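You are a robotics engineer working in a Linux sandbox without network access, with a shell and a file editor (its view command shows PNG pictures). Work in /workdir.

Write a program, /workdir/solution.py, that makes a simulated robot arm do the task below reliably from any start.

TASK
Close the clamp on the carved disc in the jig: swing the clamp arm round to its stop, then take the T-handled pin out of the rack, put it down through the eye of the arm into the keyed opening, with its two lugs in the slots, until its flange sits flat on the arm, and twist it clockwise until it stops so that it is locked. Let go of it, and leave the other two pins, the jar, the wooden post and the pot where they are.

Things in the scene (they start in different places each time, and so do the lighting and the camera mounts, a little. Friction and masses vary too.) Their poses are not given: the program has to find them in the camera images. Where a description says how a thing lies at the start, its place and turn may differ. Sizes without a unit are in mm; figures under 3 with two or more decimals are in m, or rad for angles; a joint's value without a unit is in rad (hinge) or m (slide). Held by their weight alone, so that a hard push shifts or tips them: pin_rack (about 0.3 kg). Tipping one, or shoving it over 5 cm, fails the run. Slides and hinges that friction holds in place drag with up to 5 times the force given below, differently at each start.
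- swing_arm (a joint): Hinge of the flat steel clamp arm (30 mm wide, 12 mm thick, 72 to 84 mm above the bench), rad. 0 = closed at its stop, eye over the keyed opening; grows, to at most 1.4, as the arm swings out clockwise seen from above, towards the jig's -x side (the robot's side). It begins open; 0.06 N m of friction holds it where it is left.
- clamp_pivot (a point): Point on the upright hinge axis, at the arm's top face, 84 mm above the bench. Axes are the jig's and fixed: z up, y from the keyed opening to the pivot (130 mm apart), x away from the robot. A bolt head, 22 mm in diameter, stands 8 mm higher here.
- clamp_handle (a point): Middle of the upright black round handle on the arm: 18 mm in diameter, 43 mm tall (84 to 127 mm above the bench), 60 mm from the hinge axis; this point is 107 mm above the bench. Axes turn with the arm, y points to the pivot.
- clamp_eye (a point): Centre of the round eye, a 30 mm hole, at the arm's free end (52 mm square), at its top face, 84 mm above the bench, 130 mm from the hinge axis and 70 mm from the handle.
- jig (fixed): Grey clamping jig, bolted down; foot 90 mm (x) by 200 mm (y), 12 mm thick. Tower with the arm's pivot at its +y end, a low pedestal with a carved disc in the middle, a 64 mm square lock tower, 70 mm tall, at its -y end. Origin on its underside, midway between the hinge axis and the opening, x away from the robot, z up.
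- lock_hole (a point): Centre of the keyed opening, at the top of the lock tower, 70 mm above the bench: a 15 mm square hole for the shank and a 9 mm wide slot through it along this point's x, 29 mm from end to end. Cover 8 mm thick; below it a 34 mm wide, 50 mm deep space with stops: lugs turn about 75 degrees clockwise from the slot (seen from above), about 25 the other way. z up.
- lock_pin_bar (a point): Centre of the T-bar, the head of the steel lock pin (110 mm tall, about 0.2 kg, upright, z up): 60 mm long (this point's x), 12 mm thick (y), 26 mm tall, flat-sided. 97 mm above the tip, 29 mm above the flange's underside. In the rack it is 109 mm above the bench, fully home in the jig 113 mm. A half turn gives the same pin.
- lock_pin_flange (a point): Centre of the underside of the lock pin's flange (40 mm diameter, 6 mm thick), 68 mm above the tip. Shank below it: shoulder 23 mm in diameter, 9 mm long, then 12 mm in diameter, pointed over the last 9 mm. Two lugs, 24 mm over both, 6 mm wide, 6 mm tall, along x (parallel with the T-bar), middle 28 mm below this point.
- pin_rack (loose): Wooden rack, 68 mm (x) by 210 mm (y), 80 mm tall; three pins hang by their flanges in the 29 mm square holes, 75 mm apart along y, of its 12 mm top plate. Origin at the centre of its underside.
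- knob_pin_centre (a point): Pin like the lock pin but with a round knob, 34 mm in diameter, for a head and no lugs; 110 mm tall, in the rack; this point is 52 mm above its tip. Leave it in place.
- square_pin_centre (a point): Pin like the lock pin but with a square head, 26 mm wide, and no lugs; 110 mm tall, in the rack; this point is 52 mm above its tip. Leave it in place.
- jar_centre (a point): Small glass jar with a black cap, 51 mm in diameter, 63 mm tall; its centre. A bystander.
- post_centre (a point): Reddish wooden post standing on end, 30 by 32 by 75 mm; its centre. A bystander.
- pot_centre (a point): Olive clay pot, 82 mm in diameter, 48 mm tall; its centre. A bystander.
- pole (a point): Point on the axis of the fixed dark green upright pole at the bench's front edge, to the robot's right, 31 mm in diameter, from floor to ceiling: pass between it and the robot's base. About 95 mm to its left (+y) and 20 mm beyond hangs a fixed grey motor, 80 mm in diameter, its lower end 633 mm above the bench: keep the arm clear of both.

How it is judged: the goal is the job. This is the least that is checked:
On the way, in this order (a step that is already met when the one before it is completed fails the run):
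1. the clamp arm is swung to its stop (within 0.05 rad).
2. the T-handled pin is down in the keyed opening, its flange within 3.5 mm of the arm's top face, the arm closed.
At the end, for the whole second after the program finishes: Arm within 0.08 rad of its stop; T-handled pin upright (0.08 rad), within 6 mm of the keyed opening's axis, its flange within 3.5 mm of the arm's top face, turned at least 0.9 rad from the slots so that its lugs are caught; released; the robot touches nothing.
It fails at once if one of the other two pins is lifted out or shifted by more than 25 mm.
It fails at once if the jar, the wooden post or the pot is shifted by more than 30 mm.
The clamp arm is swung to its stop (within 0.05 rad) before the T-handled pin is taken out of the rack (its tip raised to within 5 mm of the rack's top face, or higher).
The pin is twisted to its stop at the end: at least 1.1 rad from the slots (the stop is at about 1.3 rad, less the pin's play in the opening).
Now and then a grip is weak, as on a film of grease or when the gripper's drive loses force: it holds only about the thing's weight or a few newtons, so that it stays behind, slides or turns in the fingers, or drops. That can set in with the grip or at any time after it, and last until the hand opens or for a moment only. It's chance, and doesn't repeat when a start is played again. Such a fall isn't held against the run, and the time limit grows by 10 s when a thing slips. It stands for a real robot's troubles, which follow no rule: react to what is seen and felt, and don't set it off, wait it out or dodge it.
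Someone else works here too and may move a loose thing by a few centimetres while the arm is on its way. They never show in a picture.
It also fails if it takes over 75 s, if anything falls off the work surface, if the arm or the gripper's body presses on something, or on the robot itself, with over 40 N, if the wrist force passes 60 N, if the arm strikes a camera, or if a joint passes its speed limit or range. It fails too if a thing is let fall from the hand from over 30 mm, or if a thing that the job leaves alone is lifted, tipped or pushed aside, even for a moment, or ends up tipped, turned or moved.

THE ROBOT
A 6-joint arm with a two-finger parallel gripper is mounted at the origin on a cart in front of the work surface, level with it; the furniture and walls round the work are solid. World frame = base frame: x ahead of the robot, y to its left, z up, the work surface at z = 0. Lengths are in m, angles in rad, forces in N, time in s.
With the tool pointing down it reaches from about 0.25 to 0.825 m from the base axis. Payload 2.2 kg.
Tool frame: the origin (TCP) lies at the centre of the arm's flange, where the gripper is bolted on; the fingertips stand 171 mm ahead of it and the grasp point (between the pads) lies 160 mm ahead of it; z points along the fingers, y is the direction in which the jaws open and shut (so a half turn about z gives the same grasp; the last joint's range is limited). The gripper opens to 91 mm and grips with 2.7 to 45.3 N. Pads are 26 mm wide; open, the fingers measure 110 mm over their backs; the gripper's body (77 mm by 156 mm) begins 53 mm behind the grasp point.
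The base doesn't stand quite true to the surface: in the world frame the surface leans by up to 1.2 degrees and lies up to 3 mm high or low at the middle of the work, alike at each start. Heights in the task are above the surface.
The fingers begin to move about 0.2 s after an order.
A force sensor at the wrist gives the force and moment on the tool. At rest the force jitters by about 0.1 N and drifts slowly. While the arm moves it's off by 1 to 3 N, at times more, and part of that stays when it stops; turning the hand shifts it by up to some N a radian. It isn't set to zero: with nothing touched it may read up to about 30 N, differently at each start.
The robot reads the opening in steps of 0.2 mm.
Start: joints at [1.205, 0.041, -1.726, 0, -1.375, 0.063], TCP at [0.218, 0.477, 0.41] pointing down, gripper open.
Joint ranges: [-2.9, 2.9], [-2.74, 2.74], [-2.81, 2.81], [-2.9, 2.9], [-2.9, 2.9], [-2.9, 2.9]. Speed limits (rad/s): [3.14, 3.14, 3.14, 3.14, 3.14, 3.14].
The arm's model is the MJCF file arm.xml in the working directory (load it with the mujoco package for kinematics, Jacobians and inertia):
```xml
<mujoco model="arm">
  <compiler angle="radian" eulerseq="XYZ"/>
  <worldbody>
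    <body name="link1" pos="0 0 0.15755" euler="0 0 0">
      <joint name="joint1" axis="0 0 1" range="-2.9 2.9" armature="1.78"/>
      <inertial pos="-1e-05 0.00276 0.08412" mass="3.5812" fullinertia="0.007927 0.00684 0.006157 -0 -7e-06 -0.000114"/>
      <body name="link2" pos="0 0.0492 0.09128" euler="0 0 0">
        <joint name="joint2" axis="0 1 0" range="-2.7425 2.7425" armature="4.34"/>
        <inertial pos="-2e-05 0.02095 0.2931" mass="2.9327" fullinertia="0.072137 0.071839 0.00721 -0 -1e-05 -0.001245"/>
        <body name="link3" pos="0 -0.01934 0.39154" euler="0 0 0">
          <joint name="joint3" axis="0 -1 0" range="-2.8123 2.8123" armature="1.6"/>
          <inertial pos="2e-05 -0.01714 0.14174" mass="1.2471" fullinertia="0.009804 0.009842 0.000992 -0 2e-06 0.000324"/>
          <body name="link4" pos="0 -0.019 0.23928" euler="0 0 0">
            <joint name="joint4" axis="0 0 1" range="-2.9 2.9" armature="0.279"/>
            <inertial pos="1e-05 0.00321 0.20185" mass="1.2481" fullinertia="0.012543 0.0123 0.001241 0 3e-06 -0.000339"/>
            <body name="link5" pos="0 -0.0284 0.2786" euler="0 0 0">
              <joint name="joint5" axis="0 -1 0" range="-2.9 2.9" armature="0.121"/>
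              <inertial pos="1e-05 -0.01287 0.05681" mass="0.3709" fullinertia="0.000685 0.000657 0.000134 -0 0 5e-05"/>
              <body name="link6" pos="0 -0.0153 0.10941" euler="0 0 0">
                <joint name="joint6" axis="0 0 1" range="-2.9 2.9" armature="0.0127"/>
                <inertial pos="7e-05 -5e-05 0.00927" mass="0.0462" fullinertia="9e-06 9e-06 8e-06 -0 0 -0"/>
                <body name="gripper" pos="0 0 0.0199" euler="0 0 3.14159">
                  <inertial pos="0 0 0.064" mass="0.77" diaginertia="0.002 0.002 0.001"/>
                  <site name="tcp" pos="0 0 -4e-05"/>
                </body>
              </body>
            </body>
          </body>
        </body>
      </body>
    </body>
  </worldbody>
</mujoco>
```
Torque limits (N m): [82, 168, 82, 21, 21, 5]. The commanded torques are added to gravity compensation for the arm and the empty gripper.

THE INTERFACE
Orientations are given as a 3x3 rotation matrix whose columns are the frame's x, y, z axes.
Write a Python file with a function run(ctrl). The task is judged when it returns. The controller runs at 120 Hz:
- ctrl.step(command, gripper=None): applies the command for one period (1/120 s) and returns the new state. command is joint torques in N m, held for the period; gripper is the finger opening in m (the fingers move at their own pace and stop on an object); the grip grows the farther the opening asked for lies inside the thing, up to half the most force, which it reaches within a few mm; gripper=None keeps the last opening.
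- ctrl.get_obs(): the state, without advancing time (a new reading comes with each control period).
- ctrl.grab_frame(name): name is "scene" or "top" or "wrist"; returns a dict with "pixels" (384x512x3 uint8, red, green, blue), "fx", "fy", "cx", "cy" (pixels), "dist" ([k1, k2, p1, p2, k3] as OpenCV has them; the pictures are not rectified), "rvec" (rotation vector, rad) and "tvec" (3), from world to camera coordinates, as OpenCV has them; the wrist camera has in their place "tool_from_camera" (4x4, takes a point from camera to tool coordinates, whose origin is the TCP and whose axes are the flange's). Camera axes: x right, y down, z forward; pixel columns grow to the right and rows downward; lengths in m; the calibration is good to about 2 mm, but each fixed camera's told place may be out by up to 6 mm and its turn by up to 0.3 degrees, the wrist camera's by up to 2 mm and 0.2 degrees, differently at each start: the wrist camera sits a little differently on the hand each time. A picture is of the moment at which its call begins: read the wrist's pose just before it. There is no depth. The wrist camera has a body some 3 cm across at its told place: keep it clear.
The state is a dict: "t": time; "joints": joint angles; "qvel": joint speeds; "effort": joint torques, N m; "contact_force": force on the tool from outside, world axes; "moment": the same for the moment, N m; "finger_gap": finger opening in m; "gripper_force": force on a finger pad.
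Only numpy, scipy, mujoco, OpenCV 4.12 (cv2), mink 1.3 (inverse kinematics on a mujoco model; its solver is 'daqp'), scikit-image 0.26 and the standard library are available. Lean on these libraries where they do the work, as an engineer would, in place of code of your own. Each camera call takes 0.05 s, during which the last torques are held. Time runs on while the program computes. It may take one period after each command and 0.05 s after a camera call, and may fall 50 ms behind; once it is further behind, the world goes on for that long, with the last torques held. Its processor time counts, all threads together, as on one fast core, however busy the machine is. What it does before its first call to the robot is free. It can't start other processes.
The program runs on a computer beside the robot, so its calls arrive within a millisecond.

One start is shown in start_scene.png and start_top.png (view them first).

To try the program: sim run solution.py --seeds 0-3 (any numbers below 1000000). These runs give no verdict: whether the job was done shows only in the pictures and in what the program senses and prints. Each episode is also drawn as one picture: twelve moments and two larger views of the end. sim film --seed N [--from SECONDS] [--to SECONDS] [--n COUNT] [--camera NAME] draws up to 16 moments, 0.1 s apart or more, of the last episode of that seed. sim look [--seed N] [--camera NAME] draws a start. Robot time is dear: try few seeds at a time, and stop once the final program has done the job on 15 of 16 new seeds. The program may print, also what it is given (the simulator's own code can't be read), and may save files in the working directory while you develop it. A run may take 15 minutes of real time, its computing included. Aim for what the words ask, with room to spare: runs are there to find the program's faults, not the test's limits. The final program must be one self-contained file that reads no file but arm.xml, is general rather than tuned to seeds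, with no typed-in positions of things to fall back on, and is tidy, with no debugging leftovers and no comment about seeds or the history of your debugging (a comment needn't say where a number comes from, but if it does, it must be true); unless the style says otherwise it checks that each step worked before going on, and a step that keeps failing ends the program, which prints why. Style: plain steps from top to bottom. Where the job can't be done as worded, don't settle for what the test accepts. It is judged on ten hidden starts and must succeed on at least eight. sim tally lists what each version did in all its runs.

View /workdir/start_scene.png

View /workdir/start_top.png

```bash
cd /workdir; ls -la; cat arm.xml; sim --help; sim run --help; sim look --help; sim film --help; nproc; python -V
```

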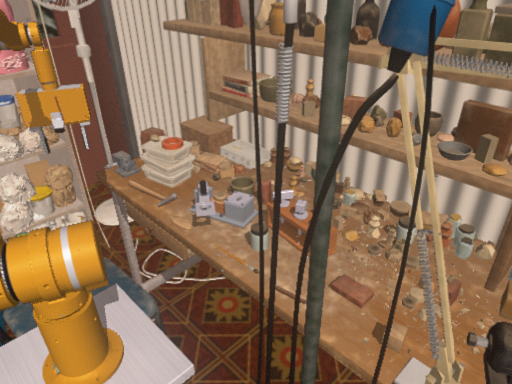

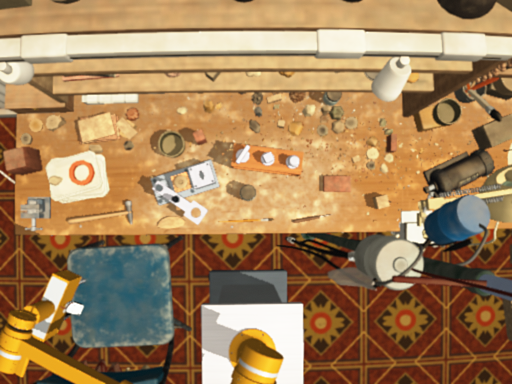

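```text
total 636
drwxr-xr-x  3 agent agent   4096 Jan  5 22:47 .
drwxr-xr-x 23 root  root    4096 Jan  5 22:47 ..
-rw-r--r--  1 agent agent   2059 Jan  1  1970 arm.xml
drwxr-xr-x  2 agent agent   4096 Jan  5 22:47 pics
-rw-r--r--  1 agent agent 339768 Jan  1  1970 start_scene.png
-rw-r--r--  1 agent agent 294857 Jan  1  1970 start_top.png
<mujoco model="arm">
  <compiler angle="radian" eulerseq="XYZ"/>
  <worldbody>
    <body name="link1" pos="0 0 0.15755" euler="0 0 0">
      <joint name="joint1" axis="0 0 1" range="-2.9 2.9" armature="1.78"/>
      <inertial pos="-1e-05 0.00276 0.08412" mass="3.5812" fullinertia="0.007927 0.00684 0.006157 -0 -7e-06 -0.000114"/>
      <body name="link2" pos="0 0.0492 0.09128" euler="0 0 0">
        <joint name="joint2" axis="0 1 0" range="-2.7425 2.7425" armature="4.34"/>
        <inertial pos="-2e-05 0.02095 0.2931" mass="2.9327" fullinertia="0.072137 0.071839 0.00721 -0 -1e-05 -0.001245"/>
        <body name="link3" pos="0 -0.01934 0.39154" euler="0 0 0">
          <joint name="joint3" axis="0 -1 0" range="-2.8123 2.8123" armature="1.6"/>
          <inertial pos="2e-05 -0.01714 0.14174" mass="1.2471" fullinertia="0.009804 0.009842 0.000992 -0 2e-06 0.000324"/>
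          <body name="link4" pos="0 -0.019 0.23928" euler="0 0 0">
            <joint name="joint4" axis="0 0 1" range="-2.9 2.9" armature="0.279"/>
            <inertial pos="1e-05 0.00321 0.20185" mass="1.2481" fullinertia="0.012543 0.0123 0.001241 0 3e-06 -0.000339"/>
            <body name="link5" pos="0 -0.0284 0.2786" euler="0 0 0">
              <joint name="joint5" axis="0 -1 0" range="-2.9 2.9" armature="0.121"/>
              <inertial pos="1e-05 -0.01287 0.05681" mass="0.3709" fullinertia="0.000685 0.000657 0.000134 -0 0 5e-05"/>
              <body name="link6" pos="0 -0.0153 0.10941" euler="0 0 0">
                <joint name="joint6" axis="0 0 1" range="-2.9 2.9" armature="0.0127"/>
                <inertial pos="7e-05 -5e-05 0.00927" mass="0.0462" fullinertia="9e-06 9e-06 8e-06 -0 0 -0"/>
                <body name="gripper" pos="0 0 0.0199" euler="0 0 3.14159">
                  <inertial pos="0 0 0.064" mass="0.77" diaginertia="0.002 0.002 0.001"/>
                  <site name="tcp" pos="0 0 -4e-05"/>
                </body>
              </body>
            </body>
          </body>
        </body>
      </body>
    </body>
  </worldbody>
</mujoco>usage: sim [-h] {run,look,film,tally} ...

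positional arguments:
  {run,look,film,tally}

options:
  -h, --help            show this help message and exit
usage: sim run [-h] [--seeds SEEDS] [--film] program

positional arguments:
  program

options:
  -h, --help     show this help message and exit
  --seeds SEEDS
  --film
usage: sim look [-h] [--seed SEED] [--camera CAMERA]

options:
  -h, --help       show this help message and exit
  --seed SEED
  --camera CAMERA
usage: sim film [-h] [--seed SEED] [--from START] [--to STOP] [--n N]
                [--camera CAMERA]

options:
  -h, --help       show this help message and exit
  --seed SEED
  --from START
  --to STOP
  --n N
  --camera CAMERA
4
Python 3.13.15
```

```bash
cd /workdir; sim tally; for s in 0 1 2 3 4 5; do sim look --seed $s --camera top; done; sim look --seed 0 --camera wrist; sim look --seed 1; ls -la pics
```

```text
no runs yet
picture: /workdir/pics/look_1.png
picture: /workdir/pics/look_2.png
picture: /workdir/pics/look_3.png
picture: /workdir/pics/look_4.png
picture: /workdir/pics/look_5.png
picture: /workdir/pics/look_6.png
picture: /workdir/pics/look_7.png
picture: /workdir/pics/look_8.png
total 2396
drwxr-xr-x 2 agent agent   4096 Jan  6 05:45 .
drwxr-xr-x 3 agent agent   4096 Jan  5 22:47 ..
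-rw-r--r-- 1 agent agent 287419 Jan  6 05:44 look_1.png
-rw-r--r-- 1 agent agent 292984 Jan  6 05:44 look_2.png
-rw-r--r-- 1 agent agent 299592 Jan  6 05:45 look_3.png
-rw-r--r-- 1 agent agent 289959 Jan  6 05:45 look_4.png
-rw-r--r-- 1 agent agent 291779 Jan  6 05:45 look_5.png
-rw-r--r-- 1 agent agent 293933 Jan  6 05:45 look_6.png
-rw-r--r-- 1 agent agent 323563 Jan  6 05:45 look_7.png
-rw-r--r-- 1 agent agent 351939 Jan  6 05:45 look_8.png
```

```bash
cd /workdir; mkdir -p dev; python -c "
import cv2,numpy as np
ims=[cv2.resize(cv2.imread(f'pics/look_{i}.png')[90:250,120:360],None,fx=3,fy=3,interpolation=cv2.INTER_CUBIC) for i in range(1,7)]
cv2.imwrite('dev/m.png',np.vstack([np.hstack(ims[i:i+2]) for i in (0,2,4)]))"
```

View /workdir/dev/m.png

View /workdir/pics/look_7.png

View /workdir/pics/look_8.png

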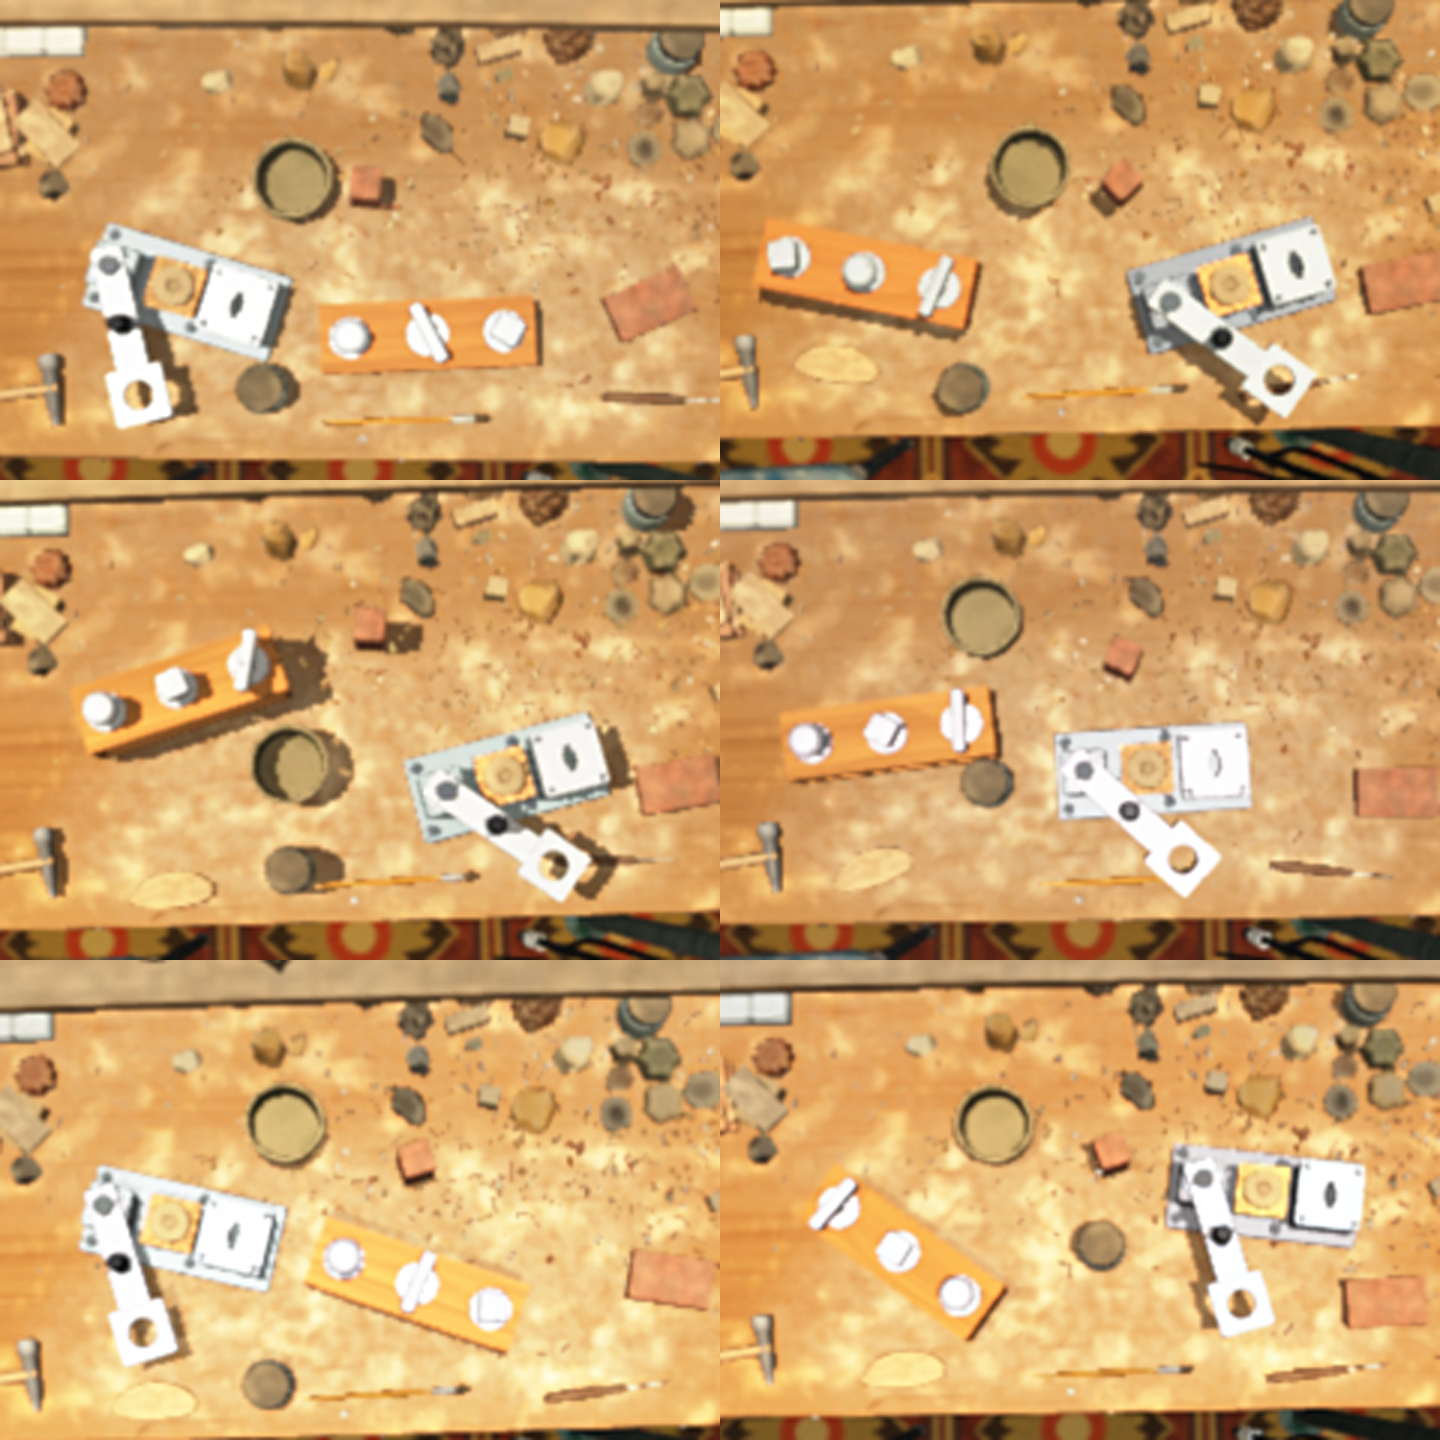

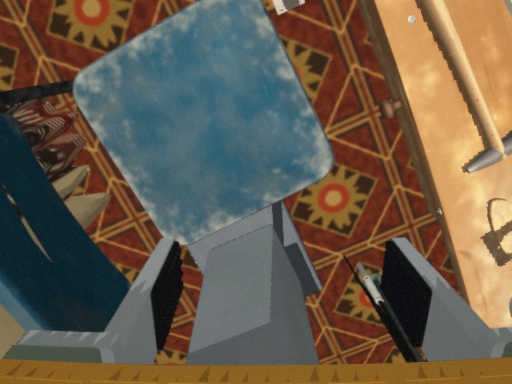

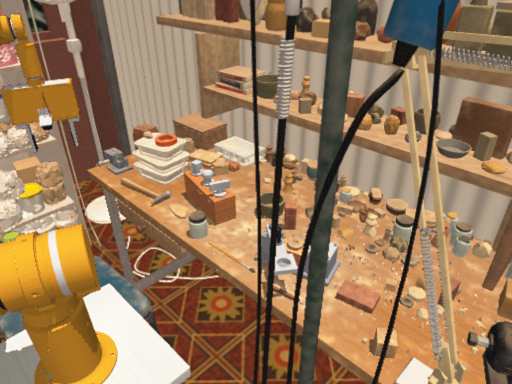

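```bash
cd /workdir; cat > dev/probe0.py <<'E'
import numpy as np, pickle, time
def run(ctrl):
    o=ctrl.get_obs(); print(o)
    fr={n:ctrl.grab_frame(n) for n in ("scene","top","wrist")}
    for n,f in fr.items(): print(n,{k:v for k,v in f.items() if k!='pixels'})
    pickle.dump(fr,open('dev/probe0.pkl','wb'))
    print(ctrl.get_obs())
E
sim run dev/probe0.py --seeds 0; ls dev pics
```

```text
seed 0: ran (1.45 s)
  peaks (forces smoothed over 0.04 s; joint_speed as a share of its limit): {'wrist_N': 0.11, 'joint_speed': 0.0}
  printed:
    {'t': 0.0, 'joints': array([ 1.20459150e+00,  4.15983589e-02, -1.72699407e+00,  1.50479182e-04,
           -1.37459138e+00,  6.25229996e-02]), 'qvel': array([ 0.00182645, -0.0010562 , -0.00368922, -0.00152872, -0.00304053,
           -0.00012379]), 'effort': array([-2.26522286e-01, -1.37764079e+01,  1.27639783e+01, -5.08836977e-01,
           -2.48401788e-02,  9.19441383e-03]), 'contact_force': array([ 3.03901527,  5.8159392 , -9.74009999]), 'moment': array([ 0.13775968, -0.17637294, -0.06109898]), 'gripper_force': 0.0, 'finger_gap': 0.091364}
    scene {'fx': 386.29375478119107, 'fy': 386.29375478119107, 'cx': 257.87969411371165, 'cy': 192.3248672871998, 'dist': array([-0.01709629,  0.        ,  0.        ,  0.        ,  0.        ]), 'rvec': array([ 1.9707958 , -0.86659416,  0.42380448]), 'tvec': array([-0.33809246,  0.32437517,  0.76238339])}
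    top {'fx': 468.9862227560884, 'fy': 468.9862227560884, 'cx': 245.70169087236292, 'cy': 188.66007984897993, 'dist': array([-0.12776852,  0.        ,  0.        ,  0.        ,  0.        ]), 'rvec': array([ 2.19431215, -2.18894433,  0.04858424]), 'tvec': array([0.04409447, 0.54212524, 1.42057794])}
    wrist {'fx': 374.30297474982547, 'fy': 374.30297474982547, 'cx': 255.39367124871995, 'cy': 187.95224640764195, 'dist': array([-0.0793304,  0.       ,  0.       ,  0.       ,  0.       ]), 'tool_from_camera': array([[-8.38931834e-04, -9.51740923e-01, -3.06901469e-01,
             8.34719925e-02],
           [ 9.99999642e-01, -7.65452746e-04, -3.59785930e-04,
            -1.15062456e-02],
           [ 1.07504421e-04, -3.06901661e-01,  9.51741225e-01,
             2.07086103e-02],
           [ 0.00000000e+00,  0.00000000e+00,  0.00000000e+00,
             1.00000000e+00]])}
    {'t': 0.15, 'joints': array([ 1.20462169e+00,  4.16341364e-02, -1.72708930e+00,  1.35513837e-04,
           -1.37462856e+00,  6.25962870e-02]), 'qvel': array([-0.00176329,  0.00274594, -0.00013936, -0.00208251,  0.00036511,
           -0.00027683]), 'effort': array([-2.31755317e-01, -1.38999227e+01,  1.29205141e+01, -4.50725183e-01,
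           -7.81697556e-03,  8.52976257e-03]), 'contact_force': array([ 3.0558234 ,  5.84487669, -9.90793034]), 'moment': array([ 0.13787008, -0.18628691, -0.07277992]), 'gripper_force': 0.0, 'finger_gap': 0.091364}
1 run
dev:
m.png
probe0.pkl
probe0.py

pics:
look_1.png
look_2.png
look_3.png
look_4.png
look_5.png
look_6.png
look_7.png
look_8.png
```

```bash
cd /workdir; cat > dev/a.py <<'E'
import pickle,cv2,numpy as np,mujoco
np.set_printoptions(precision=3,suppress=True)
fr=pickle.load(open('dev/probe0.pkl','rb'))
def ray(f,uv):
    K=np.array([[f['fx'],0,f['cx']],[0,f['fy'],f['cy']],[0,0,1]])
    R=cv2.Rodrigues(f['rvec'])[0]; c=-R.T@f['tvec']
    p=cv2.undistortPoints(np.array([[uv]],float),K,f['dist'])[0,0]
    return c,R.T@np.r_[p,1]
def onz(f,uv,z):
    c,d=ray(f,uv); return c+d*(z-c[2])/d[2]
for n in('scene','top'): print(n,ray(fr[n],(256,192)))
t=fr['top']
for uv in [(120,90),(360,250),(156,178),(198,191),(263,201),(256,242),(256,98)]: print(uv,onz(t,uv,0),onz(t,uv,.08))
for z in(0,.3,.633,.8,1.0): print(z,onz(t,(392,260),z), onz(t,(310,245),z))
m=mujoco.MjModel.from_xml_path('arm.xml');d=mujoco.MjData(m)
d.qpos[:]=[1.205, 0.041, -1.726, 0, -1.375, 0.063];mujoco.mj_forward(m,d)
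print(d.site_xpos,d.site_xmat.reshape(3,3),d.xpos)
cv2.imwrite('dev/m.png',np.vstack([cv2.resize(fr[n]['pixels'][...,::-1],None,fx=2.5,fy=2.5,interpolation=cv2.INTER_CUBIC) for n in('scene','top')]))
E
python dev/a.py
```

View /workdir/dev/m.png

```text
scene (array([-0.088, -0.598,  0.66 ]), array([ 0.592,  0.612, -0.524]))
top (array([0.468, 0.035, 1.447]), array([ 0.045, -0.015, -0.999]))
(120, 90) [0.856 0.446 0.   ] [0.834 0.423 0.08 ]
(360, 250) [ 0.354 -0.309  0.   ] [ 0.36 -0.29  0.08]
(156, 178) [0.575 0.325 0.   ] [0.569 0.309 0.08 ]
(198, 191) [0.535 0.193 0.   ] [0.531 0.184 0.08 ]
(263, 201) [ 0.505 -0.008  0.   ] [ 0.503 -0.006  0.08 ]
(256, 242) [0.379 0.013 0.   ] [0.383 0.015 0.08 ]
(256, 98) [0.827 0.014 0.   ] [0.808 0.015 0.08 ]
0 [ 0.322 -0.41   0.   ] [ 0.369 -0.153  0.   ]
0.3 [ 0.352 -0.318  0.3  ] [ 0.39  -0.114  0.3  ]
0.633 [ 0.386 -0.215  0.633] [ 0.412 -0.071  0.633]
0.8 [ 0.403 -0.164  0.8  ] [ 0.424 -0.049  0.8  ]
1.0 [ 0.423 -0.103  1.   ] [ 0.437 -0.023  1.   ]
[[0.218 0.478 0.41 ]] [[ 0.416  0.909 -0.   ]
 [ 0.909 -0.416 -0.   ]
 [-0.     0.    -1.   ]] [[ 0.     0.     0.   ]
 [ 0.     0.     0.158]
 [-0.046  0.018  0.249]
 [-0.022  0.026  0.64 ]
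 [ 0.08   0.238  0.593]
 [ 0.204  0.483  0.539]
 [ 0.218  0.478  0.43 ]
 [ 0.218  0.478  0.41 ]]
```

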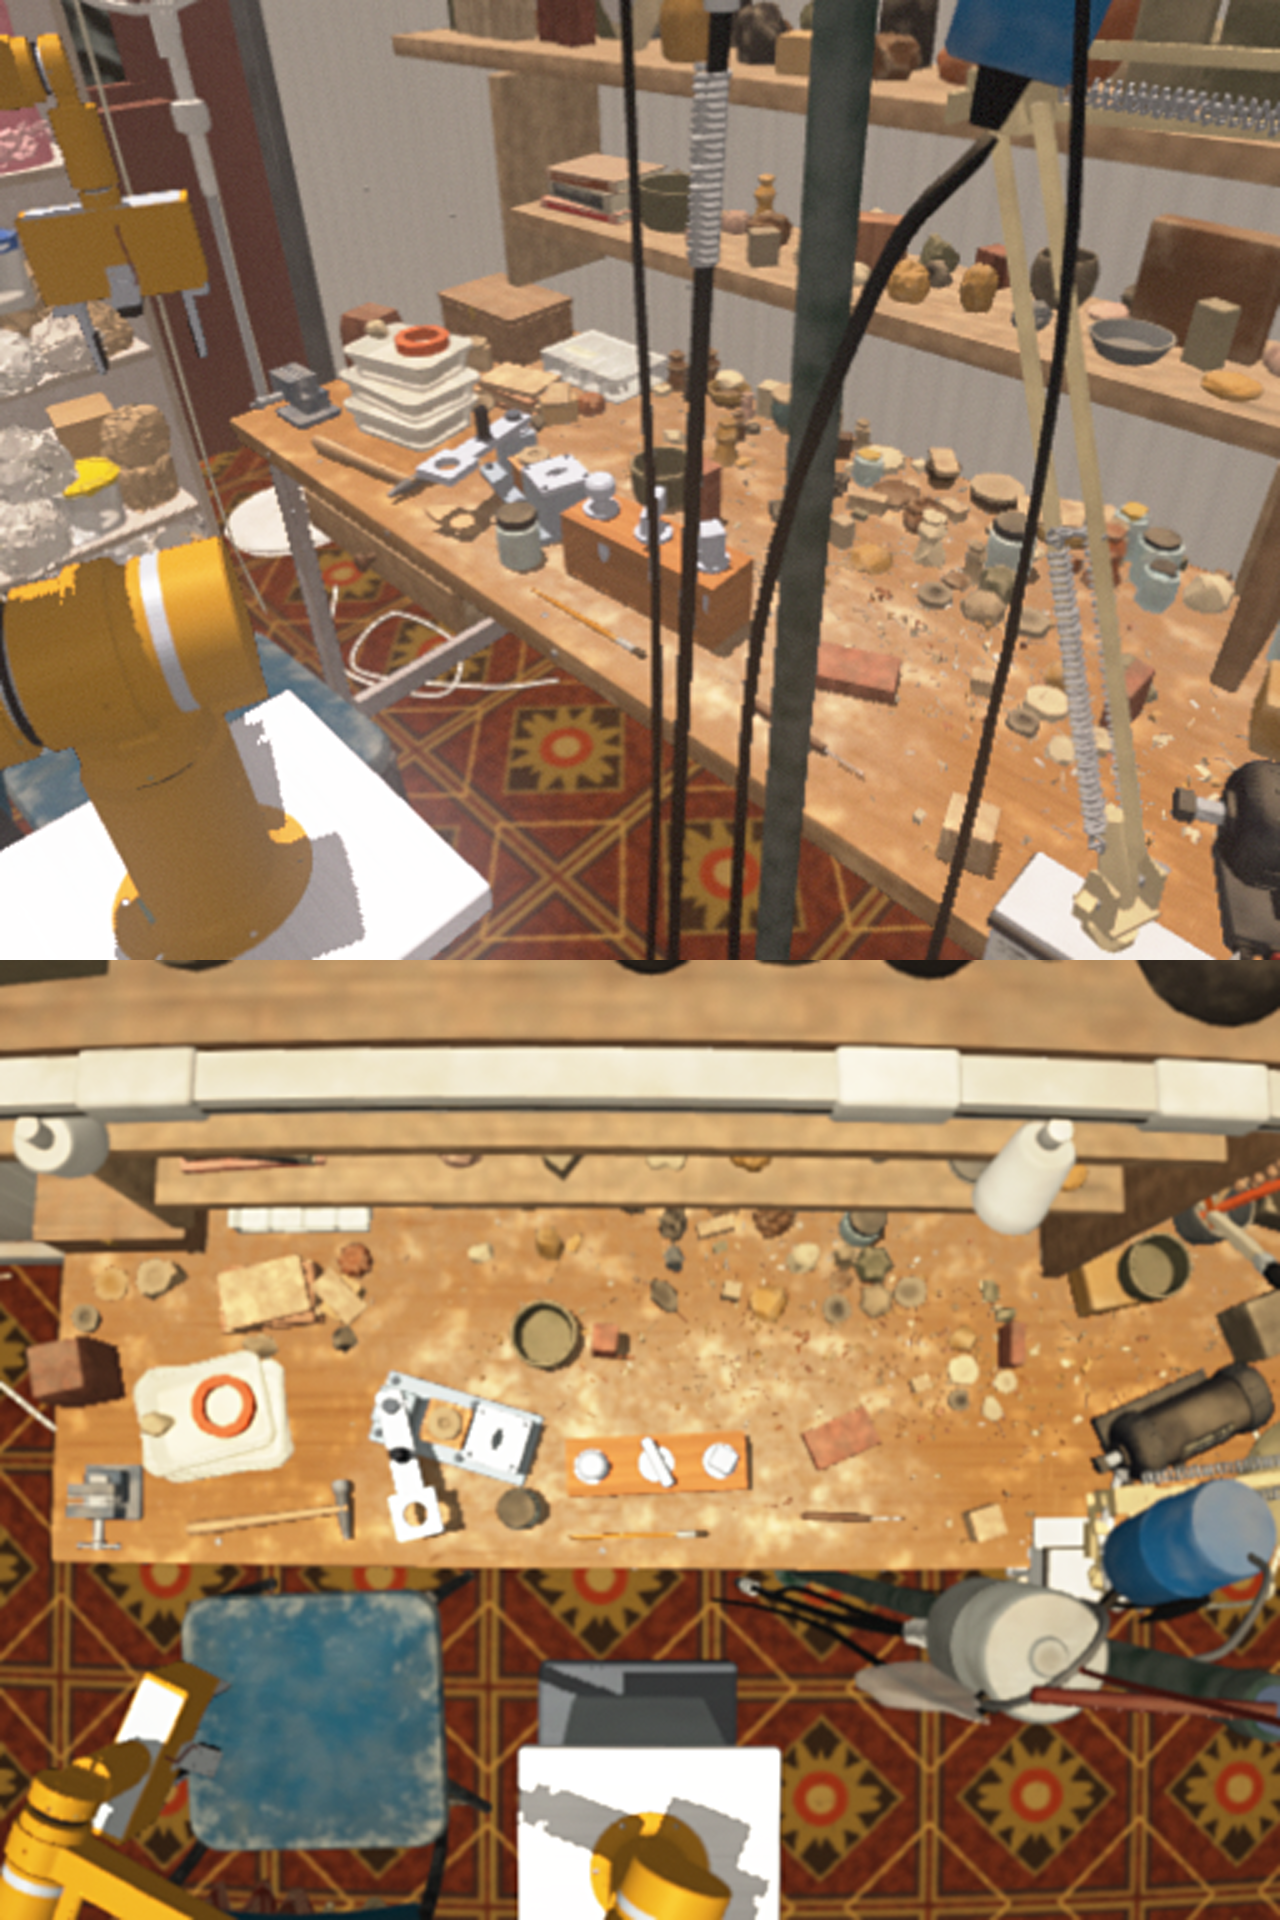

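```bash
cd /workdir; cat >> dev/a.py <<'E'
s=fr['scene']
def vert(us,ut):
    c1,d1=ray(s,us);c2,d2=ray(t,ut)
    k=np.linalg.solve(np.c_[d1[:2],-d2[:2]],(c2-c1)[:2]); return c1+k[0]*d1,c2+k[1]*d2
print('pole',vert((308,380),(480,287)),vert((338,4),(330,253)))
print('shaft',vert((287,2),(366,269)),vert((272,380),(300,251)))
print('cable',vert((251,2),(330,262)),vert((263,380),(286,256)))
E
python dev/a.py | tail -3; mkdir -p dev/top; for s in $(seq 0 39); do p=$(sim look --seed $s --camera top | cut -d' ' -f2); mv $p dev/top/$s.png; done; python -c "
import cv2,numpy as np
ims=[cv2.resize(cv2.imread(f'dev/top/{i}.png')[110:290,120:420],None,fx=1.3,fy=1.3,interpolation=cv2.INTER_CUBIC) for i in range(6,34)]
cv2.imwrite('dev/m.png',np.vstack([np.hstack(ims[i:i+4]) for i in range(0,28,4)]))"; sim tally
```

View /workdir/dev/m.png

```text
pole (array([ 0.37 , -0.269, -0.227]), array([ 0.37 , -0.269,  0.848])) (array([ 0.275, -0.356,  0.615]), array([ 0.275, -0.356, -0.82 ]))
shaft (array([ 0.339, -0.235,  0.606]), array([ 0.339, -0.235,  0.369])) (array([ 0.232, -0.282, -0.051]), array([ 0.232, -0.282, -1.473]))
cable (array([ 0.355, -0.152,  0.602]), array([ 0.355, -0.152,  0.364])) (array([ 0.655,  0.196, -1.057]), array([0.655, 0.196, 3.5  ]))
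version 1, dev/probe0.py: 1 runs, on seeds 0; peak wrist force 0 N, highest fall 0 mm, largest shift of a thing to be left alone 0 mm
The program as it stands hasn't run.
```

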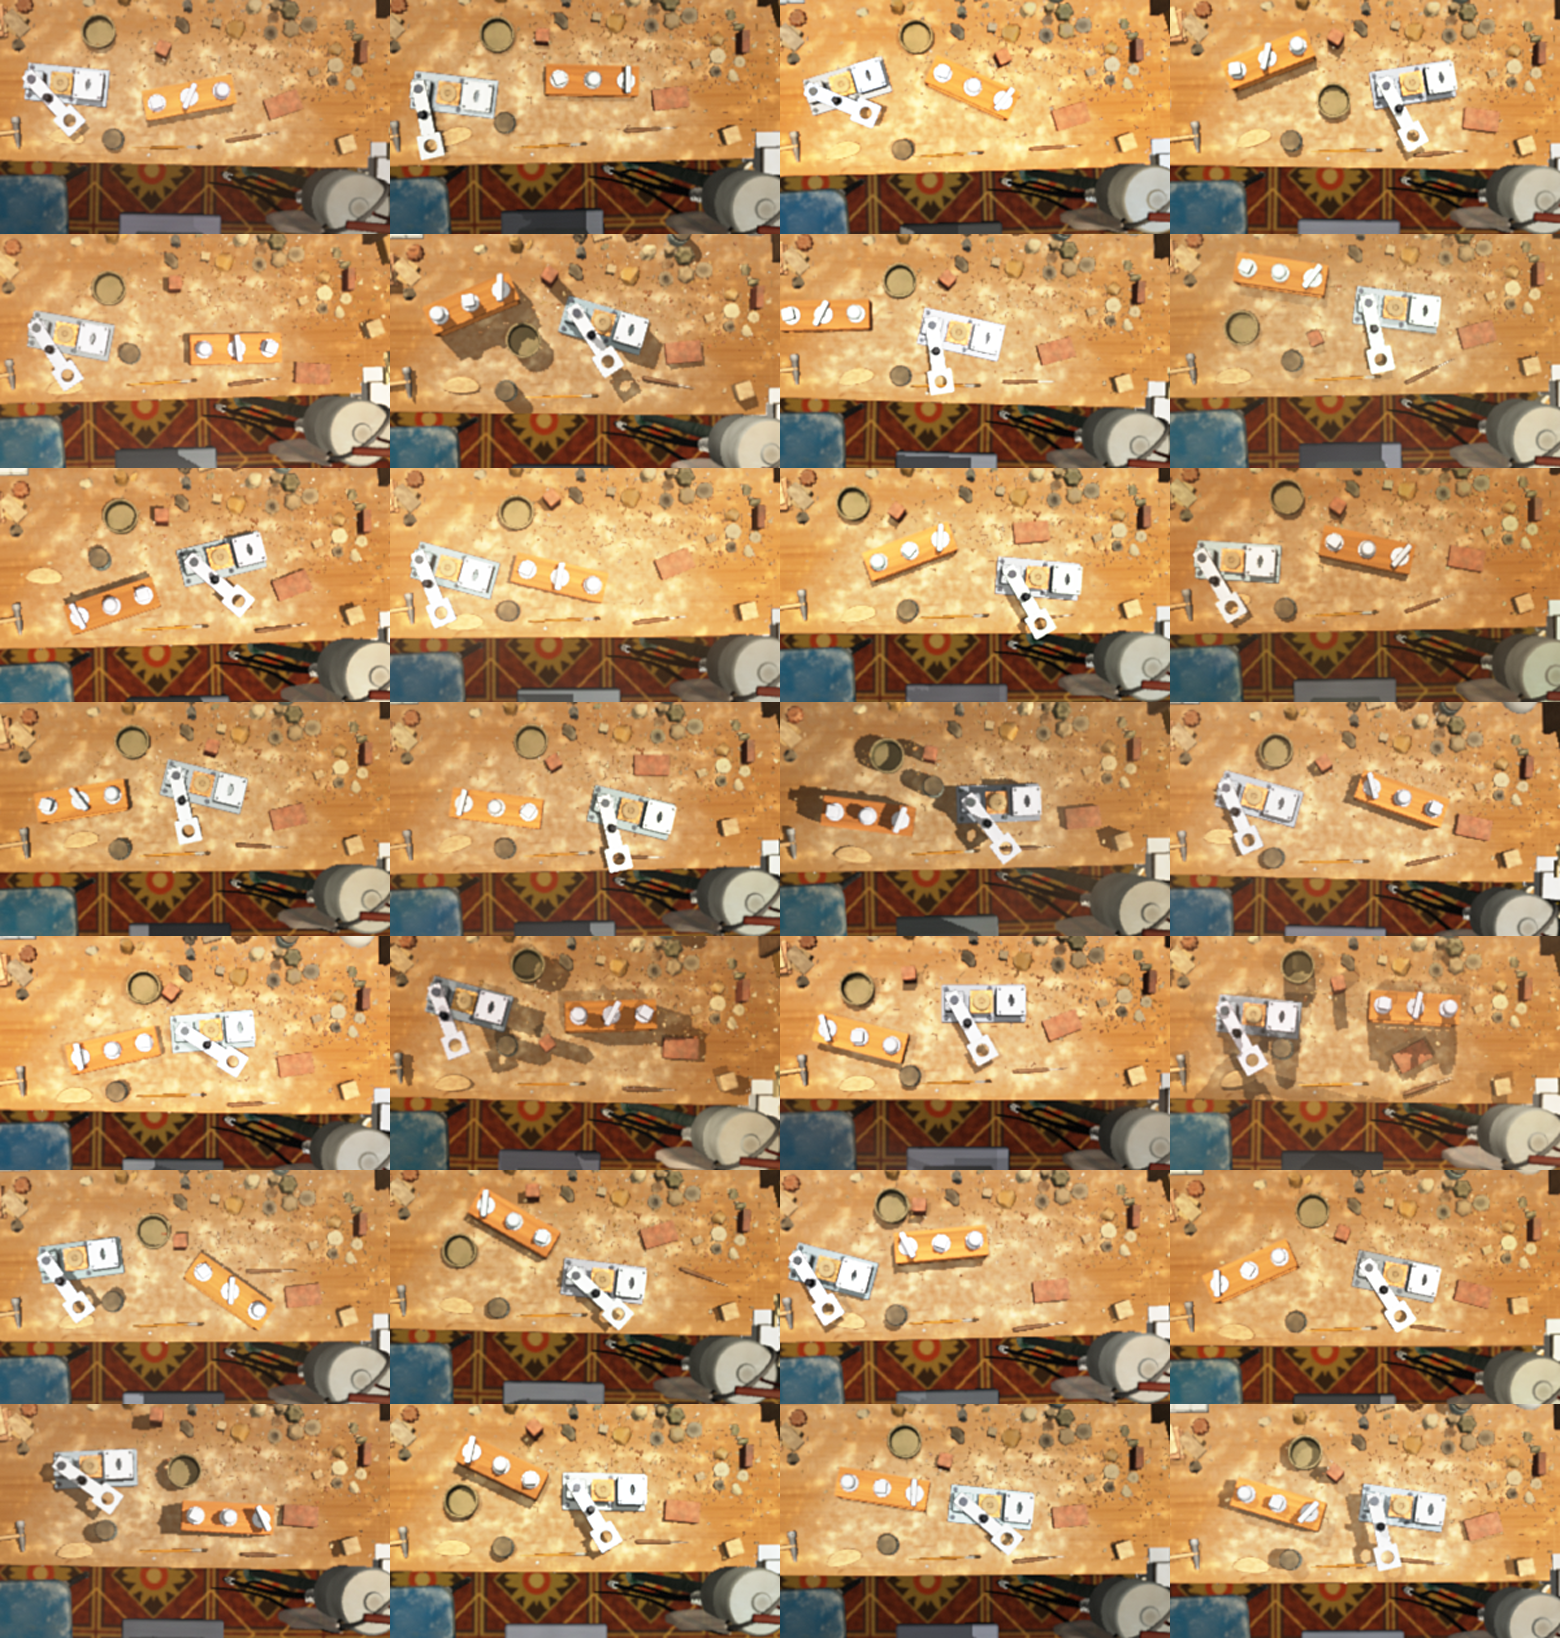

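```bash
cd /workdir; cat > dev/base.py <<'E'
import cv2
import mink
import mujoco
import numpy as np
from scipy.spatial.transform import Rotation
cv2.setNumThreads(1)
DT = 1 / 120

def rot_z(a):
    c, s = np.cos(a), np.sin(a)
    return np.array([[c, -s, 0], [s, c, 0], [0, 0, 1.0]])

def down(yaw):
    return rot_z(yaw) @ np.diag([1.0, -1, -1])

class View:
    def __init__(self, frame, tool=None):
        self.rgb = frame["pixels"].astype(np.float32)
        self.K = np.array([[frame["fx"], 0, frame["cx"]], [0, frame["fy"], frame["cy"]], [0, 0, 1]])
        self.dist = np.asarray(frame["dist"], float)
        if tool is None:
            self.R = cv2.Rodrigues(np.asarray(frame["rvec"]))[0].T
            self.p = -self.R @ frame["tvec"]
        else:
            T = np.asarray(frame["tool_from_camera"])
            self.R = tool[1] @ T[:3, :3]
            self.p = tool[0] + tool[1] @ T[:3, 3]
    def project(self, P):
        c = (P - self.p) @ self.R
        xy = c[..., :2] / c[..., 2:]
        r2 = np.minimum((xy ** 2).sum(-1, keepdims=True), 1.5)
        return xy * (1 + self.dist[0] * r2) * np.diag(self.K)[:2] + self.K[:2, 2]
    def plan(self, corner, shape, cell):
        ij = np.moveaxis(np.indices(shape), 0, -1) * cell
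        P = np.dstack([ij, np.zeros(shape)]) + corner
        return cv2.remap(self.rgb, self.project(P).astype(np.float32), None, cv2.INTER_LINEAR)

def steel(rgb):
    grey = np.clip((rgb[..., 2] / (rgb[..., 0] + 1) - 0.65) / 0.25, 0, 1)
    return grey * np.clip((rgb[..., 2] - 40) / 140, 0, 1)

def grid(radius, cell, yaw):
    n = round(radius / cell)
    i, j = np.mgrid[-n:n + 1, -n:n + 1] * cell
    return np.cos(yaw) * i + np.sin(yaw) * j, np.cos(yaw) * j - np.sin(yaw) * i

def match(img, parts):
    k = sum(w * m / m.sum() for w, m in parts).astype(np.float32)
    return cv2.filter2D(img, -1, k, borderType=cv2.BORDER_CONSTANT)

def box(x, y, hx, hy): return (abs(x) < hx) & (abs(y) < hy)

def coarse(view):
    cell = 0.003; corner = np.array([0.3, -0.5, 0.084])
    s = steel(view.plan(corner, (170, 360), cell))
    yaws = np.radians(np.arange(-125, 46, 5))
    A = []; B = []
    for a in yaws:
        x, y = grid(0.175, cell, a)
        eye = np.hypot(x, y + .13); h = np.hypot(x, y + .06)
        A.append(match(s, [(.6, box(x, y + .13, .026, .026) & (eye > .016)), (.4, box(x, y + .06, .014, .045) & (h > .014)),
                           (-.3, eye < .012), (-.3, h < .008), (-.4, box(x, y + .13, .036, .036) & ~box(x, y + .12, .029, .039))]))
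        slot = box(x, y + .13, .012, .005)
        B.append(match(s, [(1, box(x, y + .13, .031, .031) & ~slot), (-.2, slot), (-.4, box(x, y + .066, .018, .018)),
                           (-.4, box(x, y + .065, .06, .115) & ~box(x, y + .065, .05, .105))]) if a > -0.8 else np.full_like(s, -9))
    A = np.array(A); B = np.array(B)
    tot = np.array([B[k] + A[max(0, k - 17):k + 1].max(0) for k in range(len(yaws))])
    k, i, j = np.unravel_index(tot.argmax(), tot.shape)
    lo = max(0, k - 17)
    jig = (corner + [i * cell, j * cell, 0], yaws[k], yaws[lo + A[lo:k + 1, i, j].argmax()], tot.max())
    yaws = np.radians(np.arange(-90, 90, 4)); C = []
    for a in yaws:
        x, y = grid(0.12, cell, a)
        d = np.min([np.hypot(x, y - o) for o in (-.075, 0, .075)], 0)
        C.append(match(s, [(1, d < .018), (-1.5, box(x, y, .036, .11) & (d > .025))]))
    C = np.array(C); k, i, j = np.unravel_index(C.argmax(), C.shape)
    return jig, (corner + [i * cell, j * cell, 0], yaws[k], C.max())
E
cat > dev/t1.py <<'E'
import sys,pickle,time; sys.path.insert(0,'dev')
from base import *
f=pickle.load(open('dev/probe0.pkl','rb'))['top']; ims=[]
for s in range(40):
    im=cv2.imread(f'dev/top/{s}.png'); f['pixels']=im[...,::-1]; v=View(f)
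    t=time.process_time(); j,r=coarse(v); print(s,np.round(j[0],3),np.round(j[1:],2),np.round(r[0],3),np.round(r[1:],2),round(time.process_time()-t,2))
    L=lambda a,b,c:cv2.line(im,tuple(v.project(a).round().astype(int).tolist()),tuple(v.project(b).round().astype(int).tolist()),c,1)
    L(j[0],j[0]+rot_z(j[1])@[0,-.13,0],(0,0,255));L(j[0],j[0]+rot_z(j[2])@[0,-.13,0],(255,0,0));L(r[0]-rot_z(r[1])@[0,.075,0],r[0]+rot_z(r[1])@[0,.075,0],(0,128,0))
    ims.append(im[110:270,100:380])
cv2.imwrite('dev/m.png',np.vstack([np.hstack(ims[i:i+5]) for i in range(0,40,5)]))
E
python dev/t1.py
```

View /workdir/dev/m.png

```text
0 [0.567 0.31  0.084] [-0.26 -1.31  1.78] [ 0.501 -0.002  0.084] [0.03 0.96] 0.68
1 [ 0.534 -0.023  0.084] [ 0.26 -0.61  1.82] [0.564 0.274 0.084] [-0.17  0.91] 0.61
2 [ 0.528 -0.017  0.084] [ 0.26 -0.61  1.69] [0.627 0.244 0.084] [0.31 0.84] 0.64
3 [0.543 0.061 0.084] [ 0.09 -0.7   1.6 ] [0.579 0.253 0.084] [0.1  0.94] 0.64
4 [0.588 0.316 0.084] [-0.26 -1.22  1.69] [0.513 0.007 0.084] [-0.31  0.97] 0.66
5 [ 0.615 -0.05   0.084] [-0.09 -1.22  1.69] [0.543 0.241 0.084] [-0.59  0.96] 0.69
6 [0.591 0.349 0.084] [-0.09 -0.79  1.67] [ 0.552 -0.011  0.084] [0.17 0.95] 0.66
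7 [0.57  0.346 0.084] [-0.17 -1.4   1.71] [ 0.591 -0.041  0.084] [-0.03  0.91] 0.63
8 [0.561 0.343 0.084] [ 0.26 -0.35  1.6 ] [ 0.576 -0.02   0.084] [-0.45  0.97] 0.6
9 [ 0.576 -0.068  0.084] [ 0.17 -1.05  1.76] [0.639 0.196 0.084] [0.38 0.91] 0.6
10 [0.558 0.334 0.084] [-0.17 -0.96  1.7 ] [ 0.513 -0.119  0.084] [0.03 0.91] 0.66
11 [ 0.591 -0.002  0.084] [-0.26 -0.96  1.73] [0.615 0.235 0.084] [0.38 0.92] 0.67
12 [0.567 0.073 0.084] [-0.26 -1.4   1.66] [0.588 0.319 0.084] [0.03 0.96] 0.63
13 [ 0.615 -0.035  0.084] [-0.17 -1.4   1.63] [0.684 0.169 0.084] [-0.17  0.96] 0.63
14 [ 0.555 -0.023  0.084] [ 0.26 -0.7   1.76] [0.459 0.163 0.084] [0.31 0.97] 0.65
15 [0.561 0.352 0.084] [-0.26 -1.13  1.63] [0.525 0.031 0.084] [-0.24  0.97] 0.67
16 [ 0.534 -0.104  0.084] [-0.09 -1.05  1.71] [0.585 0.121 0.084] [0.38 0.96] 0.63
17 [0.567 0.34  0.084] [-0.09 -1.05  1.76] [ 0.588 -0.029  0.084] [-0.24  0.84] 0.6
18 [0.606 0.022 0.084] [-0.26 -1.31  1.7 ] [0.546 0.235 0.084] [0.17 0.89] 0.63
19 [ 0.543 -0.068  0.084] [-0.26 -1.31  1.75] [0.531 0.175 0.084] [-0.1   0.96] 0.67
20 [ 0.543 -0.011  0.084] [ 0.   -0.87  1.78] [0.513 0.214 0.084] [-0.1   0.95] 0.61
21 [0.576 0.292 0.084] [-0.26 -1.13  1.72] [ 0.555 -0.11   0.084] [-0.31  0.85] 0.64
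22 [0.552 0.004 0.084] [ 0.09 -0.52  1.53] [0.513 0.16  0.084] [0.24 0.96] 0.67
23 [0.645 0.313 0.084] [-0.26 -1.22  1.81] [ 0.594 -0.083  0.084] [0.03 0.92] 0.57
24 [0.624 0.022 0.084] [ 0.   -1.05  1.8 ] [0.543 0.235 0.084] [-0.24  0.96] 0.66
25 [0.603 0.292 0.084] [-0.09 -1.05  1.81] [ 0.612 -0.137  0.084] [-0.03  0.91] 0.66
26 [0.567 0.31  0.084] [ 0.09 -0.96  1.75] [ 0.498 -0.104  0.084] [-0.59  0.96] 0.63
27 [0.531 0.001 0.084] [-0.09 -0.7   1.67] [0.654 0.136 0.084] [-0.52  0.94] 0.66
28 [0.567 0.37  0.084] [-0.26 -1.05  1.66] [0.606 0.052 0.084] [0.1  0.96] 0.65
29 [ 0.549 -0.029  0.084] [-0.17 -0.96  1.74] [0.543 0.235 0.084] [0.45 0.97] 0.73
30 [0.633 0.277 0.084] [ 0.   -0.61  1.68] [ 0.516 -0.101  0.084] [-0.03  0.89] 0.73
31 [0.579 0.001 0.084] [ 0.   -0.96  1.69] [0.633 0.163 0.084] [-0.45  0.94] 0.7
32 [0.549 0.004 0.084] [-0.09 -0.7   1.63] [0.579 0.184 0.084] [-0.17  0.97] 0.7
33 [ 0.552 -0.041  0.084] [-0.17 -1.31  1.69] [0.546 0.172 0.084] [-0.31  0.95] 0.67
34 [0.564 0.379 0.084] [ 0.09 -0.96  1.71] [0.588 0.049 0.084] [0.17 0.91] 0.65
35 [ 0.558 -0.023  0.084] [ 0.26 -0.52  1.68] [0.573 0.154 0.084] [0.24 0.9 ] 0.68
36 [0.561 0.322 0.084] [-0.09 -0.7   1.67] [0.519 0.004 0.084] [0.17 0.96] 0.69
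37 [ 0.555 -0.068  0.084] [ 0.17 -0.7   1.62] [0.6   0.193 0.084] [-0.8  0.9] 0.68
38 [0.555 0.367 0.084] [ 0.09 -0.96  1.77] [0.567 0.01  0.084] [0.52 0.92] 0.71
39 [ 0.615 -0.029  0.084] [-0.17 -0.87  1.59] [0.564 0.145 0.084] [-0.1   0.96] 0.68
```

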